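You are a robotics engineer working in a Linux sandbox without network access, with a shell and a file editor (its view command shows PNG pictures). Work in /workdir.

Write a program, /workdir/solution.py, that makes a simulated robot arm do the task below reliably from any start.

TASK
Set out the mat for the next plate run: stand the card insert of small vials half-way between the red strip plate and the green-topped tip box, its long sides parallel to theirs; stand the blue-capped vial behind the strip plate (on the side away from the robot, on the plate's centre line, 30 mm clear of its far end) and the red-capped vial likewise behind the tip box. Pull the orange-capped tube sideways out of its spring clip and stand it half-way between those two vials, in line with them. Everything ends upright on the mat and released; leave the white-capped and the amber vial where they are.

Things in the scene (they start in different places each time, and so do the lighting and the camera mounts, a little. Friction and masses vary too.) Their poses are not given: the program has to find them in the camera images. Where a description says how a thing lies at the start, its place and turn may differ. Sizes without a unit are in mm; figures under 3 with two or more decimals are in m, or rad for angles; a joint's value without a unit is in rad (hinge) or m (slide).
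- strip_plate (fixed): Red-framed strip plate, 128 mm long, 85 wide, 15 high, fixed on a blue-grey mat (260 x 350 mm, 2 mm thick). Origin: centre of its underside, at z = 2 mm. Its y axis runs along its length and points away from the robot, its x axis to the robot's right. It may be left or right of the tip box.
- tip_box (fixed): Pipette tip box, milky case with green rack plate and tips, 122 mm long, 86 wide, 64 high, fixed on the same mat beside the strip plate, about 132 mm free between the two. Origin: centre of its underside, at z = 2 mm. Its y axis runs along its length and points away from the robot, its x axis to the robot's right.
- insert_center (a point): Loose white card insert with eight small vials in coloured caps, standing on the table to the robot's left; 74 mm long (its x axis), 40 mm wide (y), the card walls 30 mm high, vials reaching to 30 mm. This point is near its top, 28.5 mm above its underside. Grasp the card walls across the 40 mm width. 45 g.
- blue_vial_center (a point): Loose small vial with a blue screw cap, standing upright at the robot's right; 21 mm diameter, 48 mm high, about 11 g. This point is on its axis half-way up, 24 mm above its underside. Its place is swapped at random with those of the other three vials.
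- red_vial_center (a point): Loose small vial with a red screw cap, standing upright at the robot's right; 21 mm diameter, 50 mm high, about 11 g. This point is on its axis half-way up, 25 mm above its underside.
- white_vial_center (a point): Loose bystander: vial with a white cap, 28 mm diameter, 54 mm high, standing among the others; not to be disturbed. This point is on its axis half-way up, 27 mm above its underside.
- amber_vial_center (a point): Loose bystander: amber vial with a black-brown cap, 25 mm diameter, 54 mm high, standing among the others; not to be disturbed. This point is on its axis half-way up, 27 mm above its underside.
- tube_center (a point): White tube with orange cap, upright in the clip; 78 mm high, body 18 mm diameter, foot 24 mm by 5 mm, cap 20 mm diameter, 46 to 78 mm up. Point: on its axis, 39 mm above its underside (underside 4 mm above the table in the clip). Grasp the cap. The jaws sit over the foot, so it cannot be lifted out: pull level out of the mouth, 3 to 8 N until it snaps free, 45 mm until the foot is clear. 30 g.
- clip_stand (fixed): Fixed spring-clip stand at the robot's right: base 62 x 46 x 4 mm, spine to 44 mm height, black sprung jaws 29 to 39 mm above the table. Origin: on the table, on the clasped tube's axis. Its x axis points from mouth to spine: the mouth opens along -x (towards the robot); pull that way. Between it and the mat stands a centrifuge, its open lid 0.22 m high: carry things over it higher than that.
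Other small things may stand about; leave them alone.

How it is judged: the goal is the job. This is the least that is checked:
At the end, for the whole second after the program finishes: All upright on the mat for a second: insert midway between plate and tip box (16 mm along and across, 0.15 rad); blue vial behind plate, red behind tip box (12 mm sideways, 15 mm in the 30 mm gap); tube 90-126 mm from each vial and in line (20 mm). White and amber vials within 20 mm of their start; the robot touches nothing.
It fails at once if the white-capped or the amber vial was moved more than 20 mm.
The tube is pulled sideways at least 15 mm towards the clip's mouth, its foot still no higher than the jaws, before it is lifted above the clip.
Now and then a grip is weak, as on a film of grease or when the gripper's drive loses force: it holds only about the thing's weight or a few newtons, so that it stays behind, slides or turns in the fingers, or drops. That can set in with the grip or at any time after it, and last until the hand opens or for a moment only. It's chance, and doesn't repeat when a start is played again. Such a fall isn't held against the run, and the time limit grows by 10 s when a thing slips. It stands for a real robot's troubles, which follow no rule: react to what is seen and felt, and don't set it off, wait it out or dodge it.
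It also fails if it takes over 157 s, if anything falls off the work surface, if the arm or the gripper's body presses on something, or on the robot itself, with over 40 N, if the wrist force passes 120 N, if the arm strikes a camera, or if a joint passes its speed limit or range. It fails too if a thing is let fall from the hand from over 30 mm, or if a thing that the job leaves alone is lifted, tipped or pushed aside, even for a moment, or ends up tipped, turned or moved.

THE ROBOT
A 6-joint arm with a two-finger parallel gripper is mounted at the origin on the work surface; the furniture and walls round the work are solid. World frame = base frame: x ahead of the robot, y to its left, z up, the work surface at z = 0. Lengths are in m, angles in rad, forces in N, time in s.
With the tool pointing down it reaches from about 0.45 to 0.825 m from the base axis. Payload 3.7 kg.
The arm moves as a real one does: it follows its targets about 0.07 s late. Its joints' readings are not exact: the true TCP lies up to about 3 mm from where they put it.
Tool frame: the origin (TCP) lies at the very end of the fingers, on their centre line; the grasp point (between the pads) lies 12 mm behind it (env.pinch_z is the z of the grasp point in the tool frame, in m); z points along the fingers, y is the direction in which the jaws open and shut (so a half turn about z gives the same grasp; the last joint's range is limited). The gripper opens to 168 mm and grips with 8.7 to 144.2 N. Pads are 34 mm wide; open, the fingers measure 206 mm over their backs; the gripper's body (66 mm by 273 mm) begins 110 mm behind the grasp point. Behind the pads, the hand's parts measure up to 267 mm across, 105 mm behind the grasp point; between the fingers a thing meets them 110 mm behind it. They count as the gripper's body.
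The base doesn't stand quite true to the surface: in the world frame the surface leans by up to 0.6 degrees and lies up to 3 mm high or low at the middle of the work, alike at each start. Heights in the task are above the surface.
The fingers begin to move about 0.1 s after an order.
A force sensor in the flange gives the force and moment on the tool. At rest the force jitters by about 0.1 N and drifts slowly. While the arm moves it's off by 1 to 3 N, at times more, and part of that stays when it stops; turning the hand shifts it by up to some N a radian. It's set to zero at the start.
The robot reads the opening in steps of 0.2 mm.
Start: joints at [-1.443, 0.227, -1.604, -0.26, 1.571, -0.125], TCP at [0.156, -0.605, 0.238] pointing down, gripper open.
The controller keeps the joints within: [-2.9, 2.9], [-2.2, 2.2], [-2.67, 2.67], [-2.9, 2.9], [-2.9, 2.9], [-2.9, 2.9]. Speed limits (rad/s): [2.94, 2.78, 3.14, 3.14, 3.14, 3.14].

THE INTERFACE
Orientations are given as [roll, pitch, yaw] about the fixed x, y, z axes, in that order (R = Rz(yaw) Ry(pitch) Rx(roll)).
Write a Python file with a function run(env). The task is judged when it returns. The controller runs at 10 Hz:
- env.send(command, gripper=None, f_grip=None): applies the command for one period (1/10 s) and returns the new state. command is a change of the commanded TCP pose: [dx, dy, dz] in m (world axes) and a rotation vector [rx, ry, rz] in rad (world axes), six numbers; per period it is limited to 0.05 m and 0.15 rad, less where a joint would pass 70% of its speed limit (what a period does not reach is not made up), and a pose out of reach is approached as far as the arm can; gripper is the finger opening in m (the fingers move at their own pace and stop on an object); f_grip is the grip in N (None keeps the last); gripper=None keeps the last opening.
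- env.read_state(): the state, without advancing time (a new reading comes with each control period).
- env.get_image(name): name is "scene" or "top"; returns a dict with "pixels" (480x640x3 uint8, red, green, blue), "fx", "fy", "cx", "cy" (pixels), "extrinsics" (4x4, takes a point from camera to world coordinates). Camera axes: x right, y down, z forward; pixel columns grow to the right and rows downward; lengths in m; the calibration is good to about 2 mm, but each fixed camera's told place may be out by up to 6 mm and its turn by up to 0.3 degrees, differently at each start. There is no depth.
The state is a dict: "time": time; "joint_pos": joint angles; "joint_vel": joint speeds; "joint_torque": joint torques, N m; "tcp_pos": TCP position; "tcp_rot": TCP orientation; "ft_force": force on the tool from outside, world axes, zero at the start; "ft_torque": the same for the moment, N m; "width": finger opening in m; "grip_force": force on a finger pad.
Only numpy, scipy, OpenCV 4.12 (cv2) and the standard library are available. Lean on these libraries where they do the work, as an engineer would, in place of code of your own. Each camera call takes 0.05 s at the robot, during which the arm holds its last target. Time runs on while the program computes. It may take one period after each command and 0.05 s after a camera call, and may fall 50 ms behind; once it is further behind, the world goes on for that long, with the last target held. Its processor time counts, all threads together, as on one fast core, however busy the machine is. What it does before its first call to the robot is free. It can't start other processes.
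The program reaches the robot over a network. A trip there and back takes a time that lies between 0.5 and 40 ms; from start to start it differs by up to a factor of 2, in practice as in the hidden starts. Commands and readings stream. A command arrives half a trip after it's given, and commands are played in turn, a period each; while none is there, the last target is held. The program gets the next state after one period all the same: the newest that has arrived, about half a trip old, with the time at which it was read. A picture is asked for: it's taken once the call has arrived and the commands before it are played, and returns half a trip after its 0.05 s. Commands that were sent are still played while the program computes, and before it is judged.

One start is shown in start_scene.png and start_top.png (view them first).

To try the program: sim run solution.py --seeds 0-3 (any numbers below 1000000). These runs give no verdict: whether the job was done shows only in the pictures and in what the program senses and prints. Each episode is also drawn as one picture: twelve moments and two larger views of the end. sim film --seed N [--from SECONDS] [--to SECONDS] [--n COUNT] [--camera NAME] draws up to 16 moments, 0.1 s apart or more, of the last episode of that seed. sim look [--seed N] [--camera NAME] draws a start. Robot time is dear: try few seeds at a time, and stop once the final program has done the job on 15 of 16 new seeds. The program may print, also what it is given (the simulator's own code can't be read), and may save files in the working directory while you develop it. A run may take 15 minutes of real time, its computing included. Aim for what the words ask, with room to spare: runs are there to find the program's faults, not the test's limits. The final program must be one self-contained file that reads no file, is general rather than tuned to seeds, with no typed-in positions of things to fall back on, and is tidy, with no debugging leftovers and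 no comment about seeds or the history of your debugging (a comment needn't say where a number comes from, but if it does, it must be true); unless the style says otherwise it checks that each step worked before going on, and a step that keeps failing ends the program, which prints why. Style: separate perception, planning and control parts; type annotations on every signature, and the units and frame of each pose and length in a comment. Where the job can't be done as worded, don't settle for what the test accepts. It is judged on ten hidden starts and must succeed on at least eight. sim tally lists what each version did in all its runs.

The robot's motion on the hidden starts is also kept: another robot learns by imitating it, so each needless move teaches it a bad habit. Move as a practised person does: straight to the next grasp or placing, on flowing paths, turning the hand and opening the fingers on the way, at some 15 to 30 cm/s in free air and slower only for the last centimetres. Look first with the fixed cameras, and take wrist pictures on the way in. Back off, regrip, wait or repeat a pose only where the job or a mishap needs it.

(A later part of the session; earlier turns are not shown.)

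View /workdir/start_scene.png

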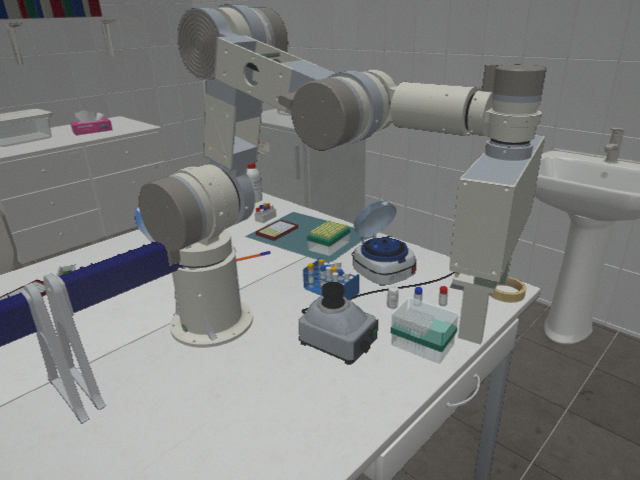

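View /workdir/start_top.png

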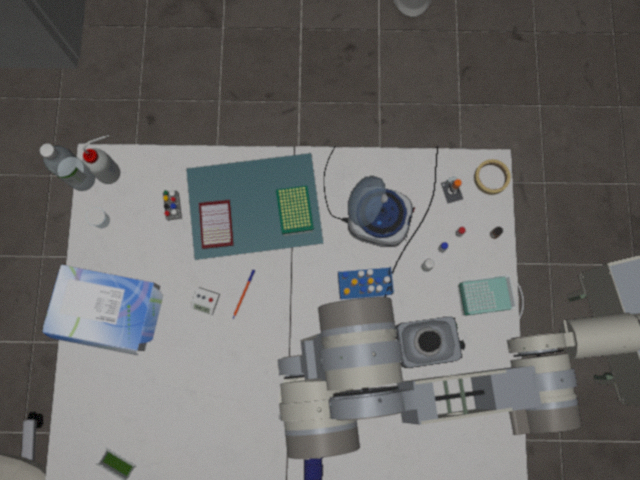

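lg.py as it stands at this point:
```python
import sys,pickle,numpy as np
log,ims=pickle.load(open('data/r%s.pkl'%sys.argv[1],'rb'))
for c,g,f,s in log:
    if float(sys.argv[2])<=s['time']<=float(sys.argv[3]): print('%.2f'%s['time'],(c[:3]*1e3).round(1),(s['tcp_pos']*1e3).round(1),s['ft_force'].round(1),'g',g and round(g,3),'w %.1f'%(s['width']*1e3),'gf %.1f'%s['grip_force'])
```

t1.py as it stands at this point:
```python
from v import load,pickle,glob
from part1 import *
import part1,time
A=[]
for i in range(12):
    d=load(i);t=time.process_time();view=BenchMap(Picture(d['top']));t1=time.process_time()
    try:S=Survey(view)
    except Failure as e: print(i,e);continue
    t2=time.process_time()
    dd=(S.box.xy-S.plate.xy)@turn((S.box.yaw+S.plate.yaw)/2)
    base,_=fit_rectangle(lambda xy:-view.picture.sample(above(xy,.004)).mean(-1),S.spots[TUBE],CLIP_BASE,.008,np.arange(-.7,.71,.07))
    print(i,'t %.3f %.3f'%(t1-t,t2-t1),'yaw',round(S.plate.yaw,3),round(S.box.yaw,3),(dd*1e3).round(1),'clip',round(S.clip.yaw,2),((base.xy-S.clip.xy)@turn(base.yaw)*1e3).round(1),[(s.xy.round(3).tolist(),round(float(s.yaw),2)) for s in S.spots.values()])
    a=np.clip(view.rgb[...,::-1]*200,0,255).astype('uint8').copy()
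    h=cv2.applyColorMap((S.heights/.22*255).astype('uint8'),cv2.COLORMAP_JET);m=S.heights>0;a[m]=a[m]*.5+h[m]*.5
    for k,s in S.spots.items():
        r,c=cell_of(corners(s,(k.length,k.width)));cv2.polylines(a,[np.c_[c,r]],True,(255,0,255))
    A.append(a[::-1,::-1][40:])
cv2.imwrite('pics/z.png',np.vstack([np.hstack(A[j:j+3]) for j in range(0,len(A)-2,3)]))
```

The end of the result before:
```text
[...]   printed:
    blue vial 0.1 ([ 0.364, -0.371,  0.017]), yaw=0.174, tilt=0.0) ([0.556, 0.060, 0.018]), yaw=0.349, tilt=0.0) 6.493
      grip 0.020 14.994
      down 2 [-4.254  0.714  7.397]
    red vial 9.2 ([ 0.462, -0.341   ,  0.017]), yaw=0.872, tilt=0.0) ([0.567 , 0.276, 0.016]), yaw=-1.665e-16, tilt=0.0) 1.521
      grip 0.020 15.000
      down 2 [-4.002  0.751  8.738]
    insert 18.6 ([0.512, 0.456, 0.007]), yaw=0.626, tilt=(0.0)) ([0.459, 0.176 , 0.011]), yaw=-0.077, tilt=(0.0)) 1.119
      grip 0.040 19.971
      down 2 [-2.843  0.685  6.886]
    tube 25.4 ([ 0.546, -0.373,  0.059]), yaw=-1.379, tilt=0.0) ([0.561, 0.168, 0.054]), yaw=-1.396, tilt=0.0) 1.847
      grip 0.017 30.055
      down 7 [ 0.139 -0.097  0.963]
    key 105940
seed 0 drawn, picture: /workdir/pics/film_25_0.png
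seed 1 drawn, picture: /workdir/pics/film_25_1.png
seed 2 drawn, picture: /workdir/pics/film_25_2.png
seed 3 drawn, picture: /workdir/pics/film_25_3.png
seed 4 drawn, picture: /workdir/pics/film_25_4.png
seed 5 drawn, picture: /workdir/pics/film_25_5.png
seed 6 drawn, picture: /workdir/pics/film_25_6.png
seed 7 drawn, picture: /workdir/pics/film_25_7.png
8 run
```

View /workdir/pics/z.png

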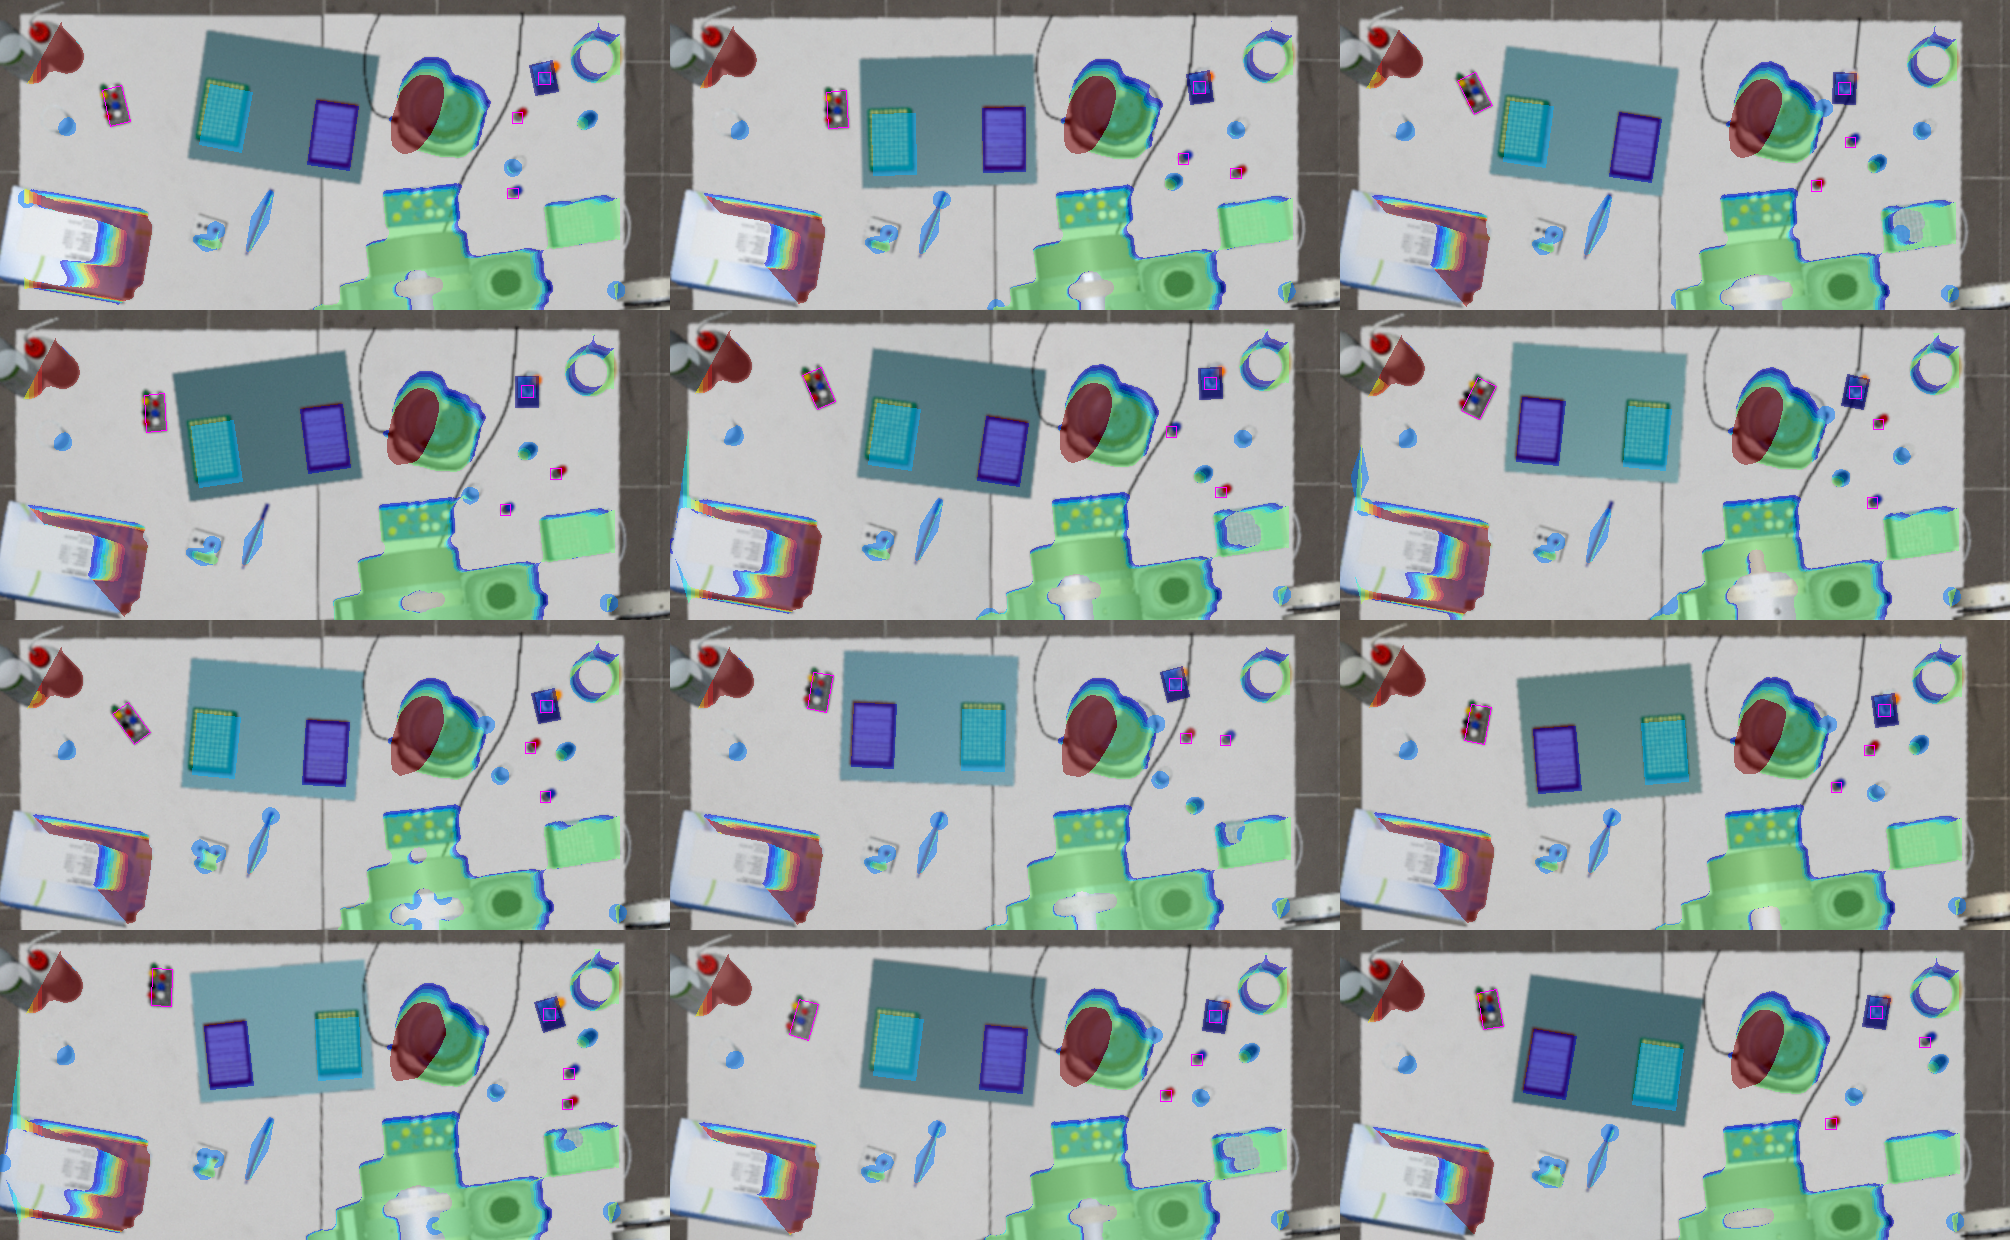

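```bash
cd /workdir; cat > ev.py <<'E'
import sys,pickle
exec(open('part1.py').read());exec(open('part2.py').read())
A=[]
for k in sys.argv[1:]:
    log,ims=pickle.load(open(f'data/r{k}.pkl','rb'))
    S=Survey(BenchMap(Picture([ims[0][1],ims[1][1]])));G=plan_layout(S)
    tops=[i for i in ims if i[0]=='top'];out={}
    for n,im,st in tops[2:]:
        v=BenchMap(Picture([im]),S.view.white);ax=Rotation.from_euler('xyz',st['tcp_rot']).as_matrix();h=Pose(st['tcp_pos'],np.arctan2(ax[0,1],-ax[1,1]),np.arctan2(-ax[2,0],-ax[2,2]))
        for kind,g in G.items():
            if v.picture.hidden(above(g.xy+.02*COMPASS,.04),arm_capsules(h)).any(): continue
            if kind is INSERT:
                s=find_insert(v)
                if s and np.linalg.norm(s.xy-g.xy)<.04: out[kind.name]=((s.xy-g.xy)*1e3).round(1).tolist()+[round(float(wrap(s.yaw-g.yaw,np.pi)),3)]
            else:
                for b in v.blobs(v.mask(kind.colour),130e-6,900e-6):
                    d=v.picture.slide(b.point,.002+kind.cap_height)-g.xy
                    if np.linalg.norm(d)<.03: out[kind.name]=(d*1e3).round(1).tolist()
    print(k,out)
    A.append(np.clip(v.rgb[::-1,::-1,::-1][40:260,60:640]*220,0,255).astype('uint8'))
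while len(A)%3: A.append(A[0]*0)
cv2.imwrite('pics/z.png',np.vstack([np.hstack(A[j:j+3]) for j in range(0,len(A),3)]))
E
python3 ev.py 105409 105201 91371 106639 107098 80375 88274 105940; python3 lg.py 91371 3 10.5 | awk 'NR%3==0'; python3 lg.py 105940 29.5 38 | awk 'NR<30||NR%3==0';  python3 lg.py 88274 30.5 33.5; python3 lg.py 80375 21 23.5
```

View /workdir/pics/z.png

```text
105409 {'red vial': [1.1, -0.7], 'blue vial': [1.4, -0.2], 'insert': [1.2, 1.8, -0.012]}
105201 {'red vial': [-0.6, 1.0], 'blue vial': [0.3, 0.8], 'insert': [1.2, 1.0, 0.01]}
91371 {'red vial': [-0.4, 4.6], 'blue vial': [0.5, 0.0], 'insert': [-0.3, 2.2, 0.007]}
106639 {'red vial': [-3.0, 2.3], 'blue vial': [0.8, -0.3], 'insert': [2.0, 1.5, 0.0], 'tube': [0.7, 0.6]}
107098 {'blue vial': [2.0, -1.9], 'red vial': [0.4, -0.9], 'insert': [0.1, 2.1, -0.0], 'tube': [0.6, 0.9]}
80375 {'red vial': [1.0, -0.8], 'blue vial': [-1.5, 6.0], 'insert': [3.4, 7.3, -0.002], 'tube': [-3.1, 0.1]}
88274 {'blue vial': [-4.9, 1.3], 'red vial': [-0.1, -0.1], 'insert': [1.6, 1.2, 0.019], 'tube': [2.3, 4.7]}
105940 {'blue vial': [-2.1, 0.8], 'red vial': [-2.5, 1.5], 'insert': [0.6, 1.9, 0.009]}
3.28 [-0.4 -0.1 -1.6] [ 354.5 -383.8   84.2] [-0.3  1.5  0.7] g 0.037 w 37.1 gf 0.0
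3.58 [-2.3 -0.4 -9.1] [ 350.8 -384.6   69.8] [-0.3  1.5  1.3] g 0.037 w 37.1 gf 0.0
3.88 [ 0.   0.  -9.4] [ 347.6 -384.1   36. ] [-0.9  2.1  0. ] g 0.037 w 37.1 gf 0.0
4.18 [ 0.   0.  -1.7] [ 347.7 -384.2   18.8] [-1.1  1.7  0.2] g 0.037 w 37.1 gf 0.0
4.54 [0. 0. 0.] [ 348.2 -384.8   18.8] [-0.5  1.5  0.4] g 0.0 w 20.0 gf 14.8
4.84 [0.  0.  7.3] [ 347.4 -383.1   25.2] [-0.6  2.6 -1.7] g 0.0 w 20.0 gf 9.0
5.14 [ 0.   0.  16.9] [ 347.8 -383.7   59.8] [-1.1  1.2 -1.4] g 0.0 w 20.0 gf 9.0
5.44 [ 2.3  6.8 28.7] [ 349.4 -379.1  131. ] [-1.4  1.  -0.3] g 0.0 w 20.0 gf 9.0
5.74 [ 7.  21.1 19.4] [ 363.  -341.1  210.2] [-0.4 -0.   1.2] g 0.0 w 20.0 gf 9.0
6.04 [ 9.1 27.3  6.2] [ 387.9 -266.9  250. ] [-1.4  2.1  0.7] g 0.0 w 20.0 gf 9.0
6.34 [ 9.2 27.8  0. ] [ 416.  -183.6  258.7] [-0.9  2.3 -0.1] g 0.0 w 20.0 gf 9.0
6.64 [ 9.2 27.8  0. ] [442.5 -99.3 257.5] [-1.5  1.1 -1. ] g 0.0 w 20.0 gf 9.0
6.94 [ 9.2 27.8 -1.5] [470.3 -15.8 256.6] [-0.   1.6  0.8] g 0.0 w 20.0 gf 9.0
7.24 [ 9.1 27.5 -4.9] [497.8  67.4 248. ] [-0.2  0.8  0.8] g 0.0 w 20.0 gf 9.0
7.54 [  8.6  25.9 -11.1] [524.8 148.3 226.2] [-0.5  1.6  0.7] g 0.0 w 20.0 gf 9.0
7.84 [  6.1  18.5 -22.1] [548.4 219.  179.7] [-1.1  0.8  0.4] g 0.0 w 20.0 gf 9.0
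8.14 [  0.7   2.2 -22.6] [559.5 253.6 102.4] [-0.3  2.5 -1. ] g 0.0 w 20.0 gf 9.0
8.44 [ 0.   0.  -7.8] [559.8 254.4  56. ] [ 0.4  0.9 -0.8] g 0.0 w 20.0 gf 9.0
8.74 [ 0.   0.  -6.9] [560.8 253.7  35.4] [ 0.4  1.5 -0.3] g 0.0 w 20.0 gf 9.0
9.04 [ 0.   0.  -1.7] [559.8 253.1  19.7] [-0.3  1.2 -0.3] g 0.0 w 20.0 gf 9.0
9.34 [ 0.   0.  -0.6] [560.6 253.4  17.8] [-0.2  1.5  1.5] g 0.0 w 20.0 gf 9.0
9.64 [ 0.   0.  -0.6] [560.3 253.3  15.6] [-0.2  1.4  1.9] g 0.0 w 20.2 gf 9.0
9.94 [ 0.   0.  -0.6] [560.2 253.2  13.6] [-0.4  1.3  1.4] g 0.0 w 20.2 gf 9.0
10.29 [0. 0. 0.] [560.  253.1  12.9] [-0.3  1.4 -0.1] g 0.037 w 36.7 gf 0.0
29.51 [0. 0. 0.] [ 545.1 -374.9   60.6] [0.2 0.3 0. ] g 0.0 w 36.0 gf 0.0
29.66 [0. 0. 0.] [ 545.1 -375.    60.7] [ 0.1 -0.3  0.1] g 0.0 w 19.2 gf 0.0
29.76 [0. 0. 0.] [ 545.1 -375.1   60.7] [-0.  -0.1 -0.3] g 0.0 w 17.7 gf 29.9
29.86 [0. 0. 0.] [ 545.1 -375.1   60.7] [-0.1  0.  -0.3] g 0.0 w 17.7 gf 30.1
29.96 [-1.7 -0.3  0. ] [ 544.7 -375.1   60.4] [0.9 0.  1.2] g 0.0 w 18.1 gf 8.8
30.06 [-4.  -0.8  0.1] [ 542.1 -375.2   59.8] [1.1 0.6 1. ] g 0.0 w 18.1 gf 8.6
30.16 [-5.8 -1.1  0.1] [ 537.5 -375.9   59.9] [ 2.8 -0.  -0.2] g 0.0 w 18.1 gf 8.6
30.26 [-5.8 -1.1  0.1] [ 531.7 -377.2   60.5] [ 2.1  0.2 -0.1] g 0.0 w 18.1 gf 8.6
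30.36 [-5.8 -1.1  0.1] [ 525.4 -378.8   60.8] [-0.4 -0.6 -0.6] g 0.0 w 18.1 gf 8.6
30.46 [-5.8 -1.1  0.1] [ 519.5 -380.1   60.9] [0.3 0.2 0.1] g 0.0 w 18.1 gf 8.6
30.56 [-5.8 -1.1  0.1] [ 513.8 -381.1   60.9] [ 0.4 -0.1 -0.3] g 0.0 w 18.1 gf 8.6
30.66 [-5.8 -1.1  0.1] [ 508.1 -382.1   61. ] [ 0.5  0.3 -0.2] g 0.0 w 18.1 gf 8.6
30.76 [-5.8 -1.1  0.1] [ 502.4 -383.2   61.1] [ 0.  -0.2 -0.4] g 0.0 w 18.1 gf 8.6
30.86 [-4.  -0.8  0.1] [ 497.1 -384.3   61.3] [ 0.1 -0.6 -0.2] g 0.0 w 18.1 gf 8.6
30.96 [-1.7 -0.3  0. ] [ 493.8 -385.1   61.6] [-0.2 -0.4 -0.5] g 0.0 w 18.1 gf 8.6
31.06 [0.  0.  1.7] [ 492.8 -385.4   62. ] [ 0.5 -0.7 -0.4] g 0.0 w 18.1 gf 8.6
31.16 [0.  0.  4.2] [ 492.  -384.6   63. ] [ 0.3  0.1 -1.6] g 0.0 w 18.1 gf 8.6
31.26 [0.  0.  7.4] [ 491.8 -384.4   67.7] [-0.3 -0.1 -1.9] g 0.0 w 18.1 gf 8.6
31.36 [ 0.   0.  10.3] [ 492.2 -384.8   76.8] [ 0.2 -0.4 -1.8] g 0.0 w 18.1 gf 8.6
31.46 [ 0.   0.  13.3] [ 492.6 -385.1   89. ] [ 0.1  0.1 -1.5] g 0.0 w 18.1 gf 8.6
31.56 [ 0.  0. 17.] [ 492.6 -385.   103.6] [ 0.2  0.1 -1.6] g 0.0 w 18.1 gf 8.6
31.66 [ 0.1  0.6 22.5] [ 492.4 -384.6  121.8] [-0.4 -0.1 -2.1] g 0.0 w 18.1 gf 8.6
31.76 [ 0.4  3.2 28.4] [ 492.3 -383.3  145.7] [ 0.2 -0.9 -2.4] g 0.0 w 18.1 gf 8.6
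31.86 [ 0.9  6.9 28.9] [ 493.2 -379.6  175.3] [-0.4 -1.1 -1.2] g 0.0 w 18.1 gf 8.6
31.96 [ 1.5 11.5 27.3] [ 494.6 -371.9  205.3] [ 0.2 -0.6 -0.4] g 0.0 w 18.1 gf 8.6
32.06 [ 2.2 16.9 24.3] [ 496.4 -358.9  232.2] [-0.2 -1.9  0.6] g 0.0 w 18.1 gf 8.6
32.16 [ 2.8 22.2 19.4] [ 498.8 -340.4  255.1] [-0.7 -1.4 -0.2] g 0.0 w 18.1 gf 8.6
32.26 [ 3.3 26.  13.8] [ 501.9 -316.9  273. ] [-0.2 -1.6  0.3] g 0.0 w 18.1 gf 8.6
32.36 [ 3.6 28.2  8.4] [ 505.9 -290.2  286.1] [-0.6 -0.9  1.2] g 0.0 w 18.1 gf 8.6
32.46 [ 3.7 29.2  4. ] [ 509.9 -261.4  293.5] [-0.  -0.2  1.3] g 0.0 w 18.1 gf 8.6
32.76 [ 3.8 29.5  0. ] [ 520.8 -172.3  295.9] [-0.1 -0.7 -0.8] g 0.0 w 18.1 gf 8.6
33.06 [ 3.8 29.5 -1.2] [532.  -83.6 295.3] [-0.2 -0.2  0.1] g 0.0 w 18.1 gf 8.6
33.36 [ 3.7 28.9 -6. ] [543.3   4.5 287.3] [ 0.8 -0.5 -0.6] g 0.0 w 18.1 gf 8.6
33.66 [  3.2  25.4 -15. ] [554.3  88.2 259. ] [-0.7 -0.1  0.1] g 0.0 w 18.1 gf 8.6
33.96 [  1.6  12.6 -26.8] [562.6 151.1 197.7] [-0.4  1.2 -0.1] g 0.0 w 18.1 gf 8.6
34.26 [  0.    0.2 -16.6] [563.  168.  119.1] [-0.6 -0.4 -1.7] g 0.0 w 18.1 gf 8.6
34.56 [ 0.   0.  -6.9] [564.1 168.1  87.3] [-0.1  0.2 -0. ] g 0.0 w 18.1 gf 8.6
34.86 [ 0.   0.  -5.6] [563.4 167.4  65.4] [-0.3 -0.2 -1.1] g 0.0 w 18.1 gf 8.6
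35.16 [ 0.   0.  -1.2] [563.5 167.3  56.6] [ 0.2 -0.6 -0.2] g 0.0 w 18.1 gf 8.6
35.46 [ 0.   0.  -0.6] [563.6 167.3  54.5] [-0.2 -0.3  1.3] g 0.0 w 18.1 gf 8.6
35.76 [ 0.   0.  -0.6] [563.4 167.3  52.4] [ 0.1 -0.1  0.9] g 0.0 w 18.1 gf 8.6
36.06 [0. 0. 0.] [563.2 167.2  50.5] [-0.2 -0.3  0.6] g 0.036 w 18.1 gf 8.6
36.41 [0. 0. 0.] [563.1 167.2  50.4] [-0.1 -0.2  0. ] g 0.036 w 36.0 gf 0.0
36.71 [0.  0.  7.4] [561.8 167.   57. ] [-0.3 -0.3 -1.6] g 0.036 w 36.0 gf 0.0
37.01 [ 0.   0.  17.1] [562.8 167.2  92.9] [ 0.2  0.1 -1.1] g 0.036 w 36.0 gf 0.0
37.31 [0.  5.6 9.2] [565.4 168.3 151.2] [-0.2 -1.3  2.7] g 0.036 w 36.0 gf 0.0
37.61 [ 0.  27.1 10.9] [563.3 217.3 171.3] [-0.3 -1.9 -1.2] g 0.036 w 36.0 gf 0.0
37.91 [ 0.  27.6 11.1] [563.2 301.8 205.2] [-0.1 -0.3  1.4] g 0.036 w 36.0 gf 0.0
30.64 [0. 0. 0.] [ 587.8 -290.5   60.4] [-0.1 -0.   0.5] g 0.0 w 19.2 gf 0.0
30.74 [0. 0. 0.] [ 587.7 -290.5   60.3] [-0.  -0.   1.1] g 0.0 w 17.7 gf 29.9
30.84 [0. 0. 0.] [ 587.7 -290.5   60.3] [ 0.2  0.4 -0.1] g 0.0 w 17.7 gf 22.4
30.94 [-1.7 -0.4  0. ] [ 587.3 -290.2   60. ] [0.6 0.1 0.9] g 0.0 w 18.3 gf 1.7
31.04 [-4.  -0.9  0.1] [ 585.  -290.    59.6] [0.8 0.5 0.6] g 0.0 w 18.3 gf 1.5
31.14 [-5.7 -1.3  0.1] [ 580.3 -291.1   59.8] [ 1.9  0.1 -0.4] g 0.0 w 19.2 gf 1.4
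31.24 [-5.8 -1.3  0.1] [ 574.6 -292.8   60.5] [ 2.7  0.6 -0.5] g 0.0 w 18.3 gf 28.6
31.34 [-5.8 -1.3  0.1] [ 568.5 -294.6   60.8] [-0.7  0.8 -0.3] g 0.0 w 18.3 gf 28.4
31.44 [-5.8 -1.3  0.1] [ 562.4 -296.1   60.6] [-0.1  0.2 -0.5] g 0.0 w 18.3 gf 28.4
31.54 [-5.8 -1.3  0.1] [ 556.7 -297.4   60.6] [-0.2 -0.8 -0.6] g 0.0 w 18.3 gf 28.4
31.64 [-5.8 -1.3  0.1] [ 551.  -298.7   60.7] [-0.   0.4 -0.5] g 0.0 w 18.3 gf 28.4
31.74 [-5.7 -1.3  0.1] [ 545.3 -300.    60.9] [-0.1  0.2 -0.4] g 0.0 w 18.3 gf 28.4
31.84 [-4.  -0.9  0.1] [ 540.  -301.3   61.1] [-0.1 -0.1 -0.5] g 0.0 w 18.3 gf 28.4
31.94 [-1.7 -0.4  0. ] [ 536.8 -302.2   61.4] [-1.   0.2 -0.5] g 0.0 w 18.3 gf 28.4
32.04 [0.  0.  1.7] [ 535.9 -302.5   61.7] [ 0.1  0.2 -0.3] g 0.0 w 18.3 gf 28.4
32.14 [0.  0.  4.1] [ 535.  -301.8   62.7] [-0.2  0.6 -1.4] g 0.0 w 18.3 gf 28.4
32.24 [0.  0.  7.2] [ 534.7 -301.6   67.2] [-0.  -0.2 -1.7] g 0.0 w 18.3 gf 28.4
32.34 [ 0.  0. 10.] [ 535.2 -302.    76.1] [-0.5 -0.2 -0.7] g 0.0 w 18.3 gf 28.4
32.44 [ 0.   0.  12.9] [ 535.6 -302.3   88.1] [-0.3  0.4 -1. ] g 0.0 w 18.3 gf 28.4
32.54 [ 0.   0.  16.5] [ 535.6 -302.3  102.2] [ 0.  -0.2 -1.6] g 0.0 w 18.3 gf 28.4
32.64 [ 0.   0.2 21.7] [ 535.3 -302.1  119.9] [ 0.5  0.8 -2.7] g 0.0 w 18.3 gf 28.4
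32.74 [ 0.1  0.8 27.8] [ 535.2 -301.6  143.1] [-0.6  0.3 -2.6] g 0.0 w 18.3 gf 28.4
32.84 [ 0.2  2.  29.3] [ 535.7 -300.8  172.5] [-0.4  1.1 -0.3] g 0.0 w 18.3 gf 28.4
32.94 [ 0.3  3.6 29.1] [ 536.4 -298.7  203.4] [ 0.2 -0.1 -0.7] g 0.0 w 18.3 gf 28.4
33.04 [ 0.6  6.3 28.6] [ 536.8 -294.4  232.8] [-0.  -0.1  0.5] g 0.0 w 18.3 gf 28.4
33.14 [ 1.  10.2 24.5] [ 537.6 -287.2  260.4] [-0.2 -1.   0.3] g 0.0 w 18.3 gf 28.4
33.24 [ 1.3 13.5 14.5] [ 539.1 -276.4  282.9] [ 0.2 -1.2  3.2] g 0.0 w 18.3 gf 28.4
33.34 [ 1.7 17.7  3.8] [ 540.8 -261.7  294.4] [-0.4 -1.5  1.6] g 0.0 w 18.3 gf 28.4
33.44 [ 2.4 24.7  0. ] [ 542.5 -241.6  295.5] [-0.4 -2.6  0.2] g 0.0 w 18.3 gf 28.4
21.03 [-3.4 15.9 -1. ] [563.9 386.4 177.8] [ 1.  -2.9  1.7] g 0.056 w 56.0 gf 0.0
21.13 [-3.8 17.6 -3.2] [560.6 402.5 175.6] [ 2.1 -3.5  1.5] g 0.056 w 56.0 gf 0.0
21.23 [-3.3 15.6 -7.4] [557.2 419.2 171. ] [ 2.7 -2.6  2.2] g 0.056 w 56.0 gf 0.0
21.33 [ -1.8   8.5 -12.9] [554.  433.1 161.9] [ 2.2 -0.9  3.2] g 0.056 w 56.0 gf 0.0
21.43 [ -0.1   0.6 -20.6] [552.7 440.4 147.2] [ 1.6 -1.5  2.5] g 0.056 w 56.0 gf 0.0
21.53 [  0.    0.  -27.1] [552.6 441.  125.5] [ 0.5 -2.1  2.3] g 0.056 w 56.0 gf 0.0
21.63 [  0.   0. -24.] [551.9 440.8  99.2] [ 0.7 -2.6  0.3] g 0.056 w 56.0 gf 0.0
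21.73 [  0.    0.  -17.7] [550.8 440.3  75.2] [ 0.4 -2.5 -0.9] g 0.056 w 56.0 gf 0.0
21.83 [  0.    0.  -13.1] [550.5 440.2  58. ] [ 1.9 -2.2 -0.5] g 0.056 w 56.0 gf 0.0
21.93 [  0.    0.  -11.9] [551.2 440.4  46. ] [ 1.2 -2.5  1.1] g 0.056 w 56.0 gf 0.0
22.03 [  0.    0.  -10.3] [551.8 440.5  35.1] [ 0.9 -3.   1.3] g 0.056 w 56.0 gf 0.0
22.13 [ 0.   0.  -7.4] [551.6 440.   24.7] [ 0.7 -1.8 -0.4] g 0.056 w 56.0 gf 0.0
22.23 [ 0.   0.  -4.2] [551.2 439.6  17.3] [ 1.1 -2.1 -0.4] g 0.056 w 56.0 gf 0.0
22.33 [ 0.   0.  -1.7] [551.3 439.6  13.9] [ 0.9 -2.2  0.3] g 0.056 w 56.0 gf 0.0
22.43 [0. 0. 0.] [551.7 439.8  13.4] [ 1.  -2.4  1.3] g 0.0 w 56.0 gf 0.0
22.58 [0. 0. 0.] [551.7 439.8  13.4] [ 1.3 -2.8  0.7] g 0.0 w 41.0 gf 19.7
22.68 [0. 0. 0.] [551.7 439.8  13.4] [ 0.9 -2.5  0.8] g 0.0 w 41.0 gf 19.9
22.78 [0.  0.  1.7] [551.7 439.8  13.5] [ 1.2 -2.4  0.4] g 0.0 w 41.0 gf 19.9
22.88 [0.  0.  4.2] [550.7 439.4  14.8] [ 0.7 -2.5 -1.3] g 0.0 w 41.0 gf 19.9
22.98 [0.  0.  7.4] [550.3 439.2  19.8] [ 0.7 -2.3 -1.8] g 0.0 w 41.0 gf 19.9
23.08 [ 0.   0.  10.3] [550.9 439.5  29. ] [ 1.4 -2.4 -1.5] g 0.0 w 41.0 gf 19.9
23.18 [ 0.   0.  13.3] [551.4 439.6  41.2] [ 0.7 -2.3 -1.2] g 0.0 w 41.0 gf 19.9
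23.28 [ 0.   0.  17.1] [551.4 439.7  55.9] [-0.3 -2.1 -1.5] g 0.0 w 41.0 gf 19.9
23.38 [ 0.   0.  22.5] [551.2 439.6  74.4] [ 0.8 -3.  -1.5] g 0.0 w 41.0 gf 19.9
23.48 [ 0.   0.  27.6] [551.1 439.5  98.5] [ 0.7 -2.2 -1.5] g 0.0 w 41.0 gf 19.9
```

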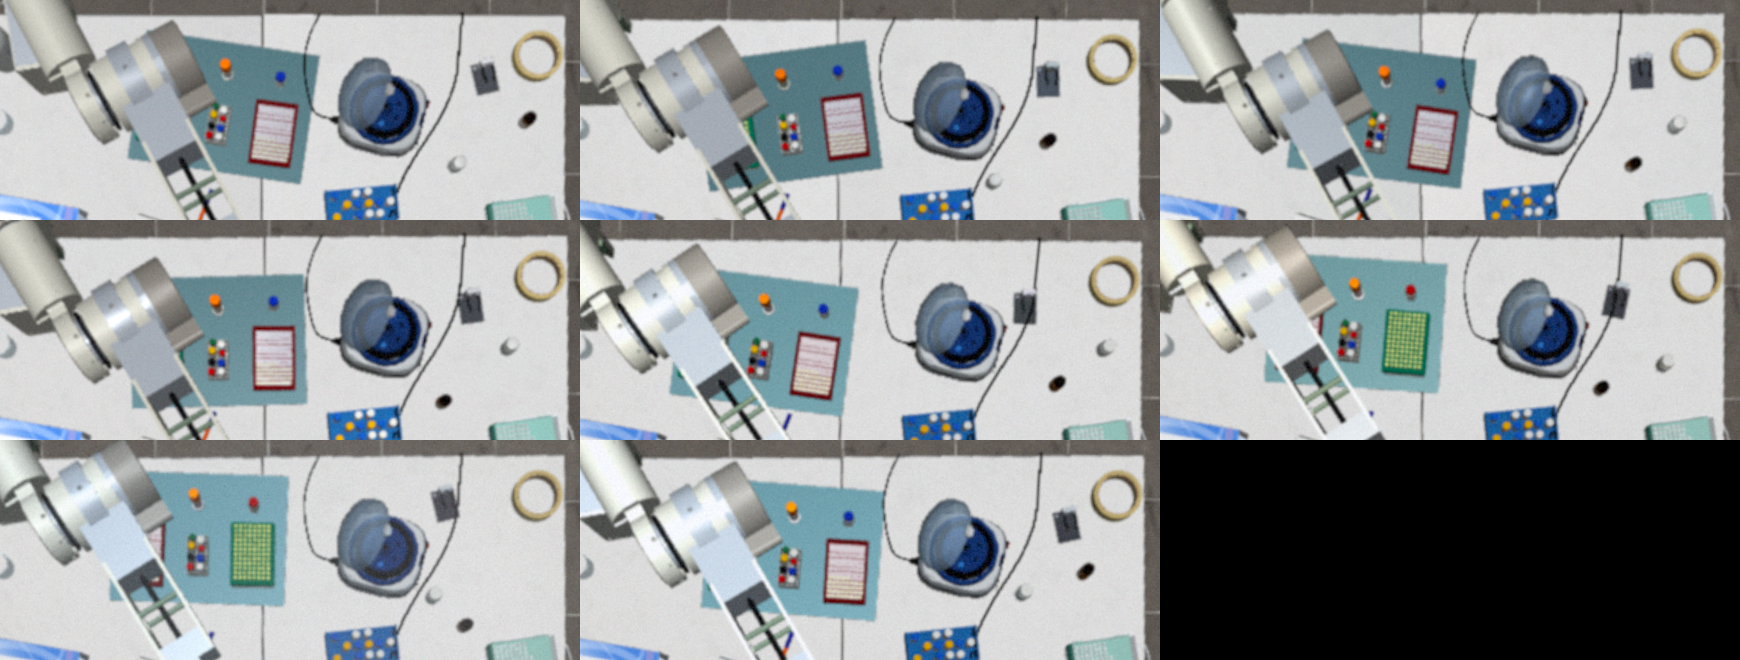

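```bash
cd /workdir; cat > t4.py <<'E'
import sys,pickle
exec(open('part1.py').read());exec(open('part2.py').read())
A=[]
for k in sys.argv[1:]:
    log,ims=pickle.load(open(f'data/r{k}.pkl','rb'));print(k)
    for n,im,st in [i for i in ims if i[0]=='top'][2:-2]:
        ax=Rotation.from_euler('xyz',st['tcp_rot']).as_matrix();h=Pose(st['tcp_pos'],np.arctan2(ax[0,1],-ax[1,1]),np.arctan2(-ax[2,0],-ax[2,2]))
        P=Picture([im]);r=sight_hand(P,h)
        print('  ',h.pos.round(2),round(h.yaw,2),round(h.tilt,2),r and ((r[1]-r[0])[:2]*1e3).round(1))
        X=(np.moveaxis(np.indices((60,170)),0,-1)*.002-[.06,.17]);X=np.dstack([X,0*X[...,0]-BODY_FAR])@h.axes.T+h.pos
        A.append(np.clip(P.sample(X)[...,::-1]*1.3,0,255).astype('uint8'))
A=A[:len(A)//9*9];cv2.imwrite('pics/z.png',np.vstack([np.hstack(A[j:j+9]) for j in range(0,len(A),9)]))
E
python3 t4.py 91371 106639 80375 88274 105940 107098
```

View /workdir/pics/z.png

```text
91371
   [ 0.35 -0.38  0.08] 0.35 -0.0 [5.2 0.9]
   [ 0.35 -0.38  0.02] 0.35 -0.0 [5.1 0.8]
   [0.56 0.25 0.01] 0.0 -0.0 [6.7 3.2]
   [ 0.47 -0.29  0.02] 1.22 -0.0 [6.1 1.2]
   [0.53 0.03 0.02] 0.7 -0.0 [5.3 1.8]
   [0.56 0.42 0.01] 0.4 -0.0 [7.7 4. ]
   [0.44 0.16 0.01] -0.15 -0.0 [4.5 2.5]
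   [ 0.57 -0.36  0.06] -1.53 -0.0 [6.2 1.3]
   [0.55 0.14 0.05] -1.57 -0.0 [6.5 4.3]
106639
   [ 0.37 -0.41  0.08] -1.22 -0.0 [ 2.3 -5.2]
   [ 0.37 -0.41  0.02] -1.22 -0.0 [ 2.  -5.3]
   [0.53 0.28 0.02] -0.17 -0.0 [-1.3 -3.5]
   [ 0.4  -0.3   0.02] -0.18 -0.0 [ 0.8 -4.8]
   [0.54 0.06 0.02] 0.35 -0.0 [-0.2 -3.9]
   [0.5  0.39 0.01] 0.06 -0.0 [-1.4 -3.7]
   [0.44 0.16 0.01] 0.02 -0.0 [-1.5 -3.8]
   [ 0.54 -0.34  0.06] -1.43 -0.0 [ 1.9 -4.1]
   [0.54 0.17 0.06] -1.4 -0.0 [-0.4 -1.3]
80375
   [ 0.49 -0.36  0.08] -1.22 -0.0 None
   [ 0.49 -0.36  0.02] -1.22 -0.0 None
   [0.56 0.1  0.02] -0.35 -0.0 None
   [ 0.33 -0.35  0.08] 0.35 -0.0 None
   [ 0.33 -0.35  0.02] 0.35 -0.0 [ 1.3 -5.4]
   [0.58 0.31 0.02] 0.17 -0.0 None
   [0.55 0.44 0.01] -0.48 0.5 [ 2.7 -6. ]
   [0.48 0.22 0.02] -0.09 0.5 [11.7 -7.9]
   [ 0.55 -0.31  0.06] 1.36 -0.0 None
   [0.57 0.21 0.05] 1.4 -0.0 [14.4 16.6]
88274
   [ 0.48 -0.39  0.08] -1.22 -0.0 [2.2 0.6]
   [ 0.48 -0.39  0.02] -1.22 -0.0 [ 2.2 -0. ]
   [0.59 0.31 0.02] -0.17 -0.0 [-2.  1.]
   [ 0.48 -0.31  0.02] 0.52 -0.0 [ 1.1 -0.3]
   [0.58 0.09 0.02] 0.17 -0.0 [-0.6  1.4]
   [0.59 0.41 0.01] -0.18 0.5 None
   [0.5  0.2  0.02] -0.03 0.5 [  8.7 -17.2]
   [ 0.59 -0.29  0.06] -1.35 -0.0 [1.7 1. ]
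   [0.58 0.2  0.05] -1.4 -0.0 [-1.5  1.8]
105940
   [ 0.37 -0.37  0.08] 0.18 -0.0 [1.2 0.4]
   [ 0.36 -0.37  0.02] 0.17 -0.0 [ 1.7 -0.3]
   [0.56 0.06 0.02] 0.35 -0.0 [-0.8  0.6]
   [ 0.46 -0.34  0.02] 0.87 -0.0 [2.8 1.7]
   [0.57 0.28 0.02] 0.0 -0.0 [-2.2  1.5]
   [0.52 0.45 0.01] 0.63 -0.0 [-3.6  0.6]
   [0.46 0.18 0.01] -0.08 -0.0 None
   [ 0.55 -0.38  0.06] -1.38 -0.0 [1.6 1.3]
   [0.56 0.17 0.05] -1.4 -0.0 [-0.8  1.2]
107098
   [ 0.43 -0.3   0.08] -1.92 -0.0 [-5.9  5.9]
   [ 0.44 -0.31  0.02] -1.92 -0.0 [-6.5  6.1]
   [0.53 0.11 0.02] -0.35 -0.0 [-5.9  3.5]
   [ 0.35 -0.24  0.02] -1.4 -0.0 [-5.4  5.8]
   [0.56 0.32 0.02] -0.35 -0.0 [-5.7  2.2]
   [0.54 0.45 0.01] 0.47 -0.0 [-4.5  2. ]
   [0.44 0.23 0.01] -0.14 -0.0 [-6.7  3.9]
   [ 0.55 -0.3   0.06] -1.6 -0.0 [-6.8  5.6]
   [0.55 0.22 0.05] -1.57 -0.0 [-7.2 11.3]
```

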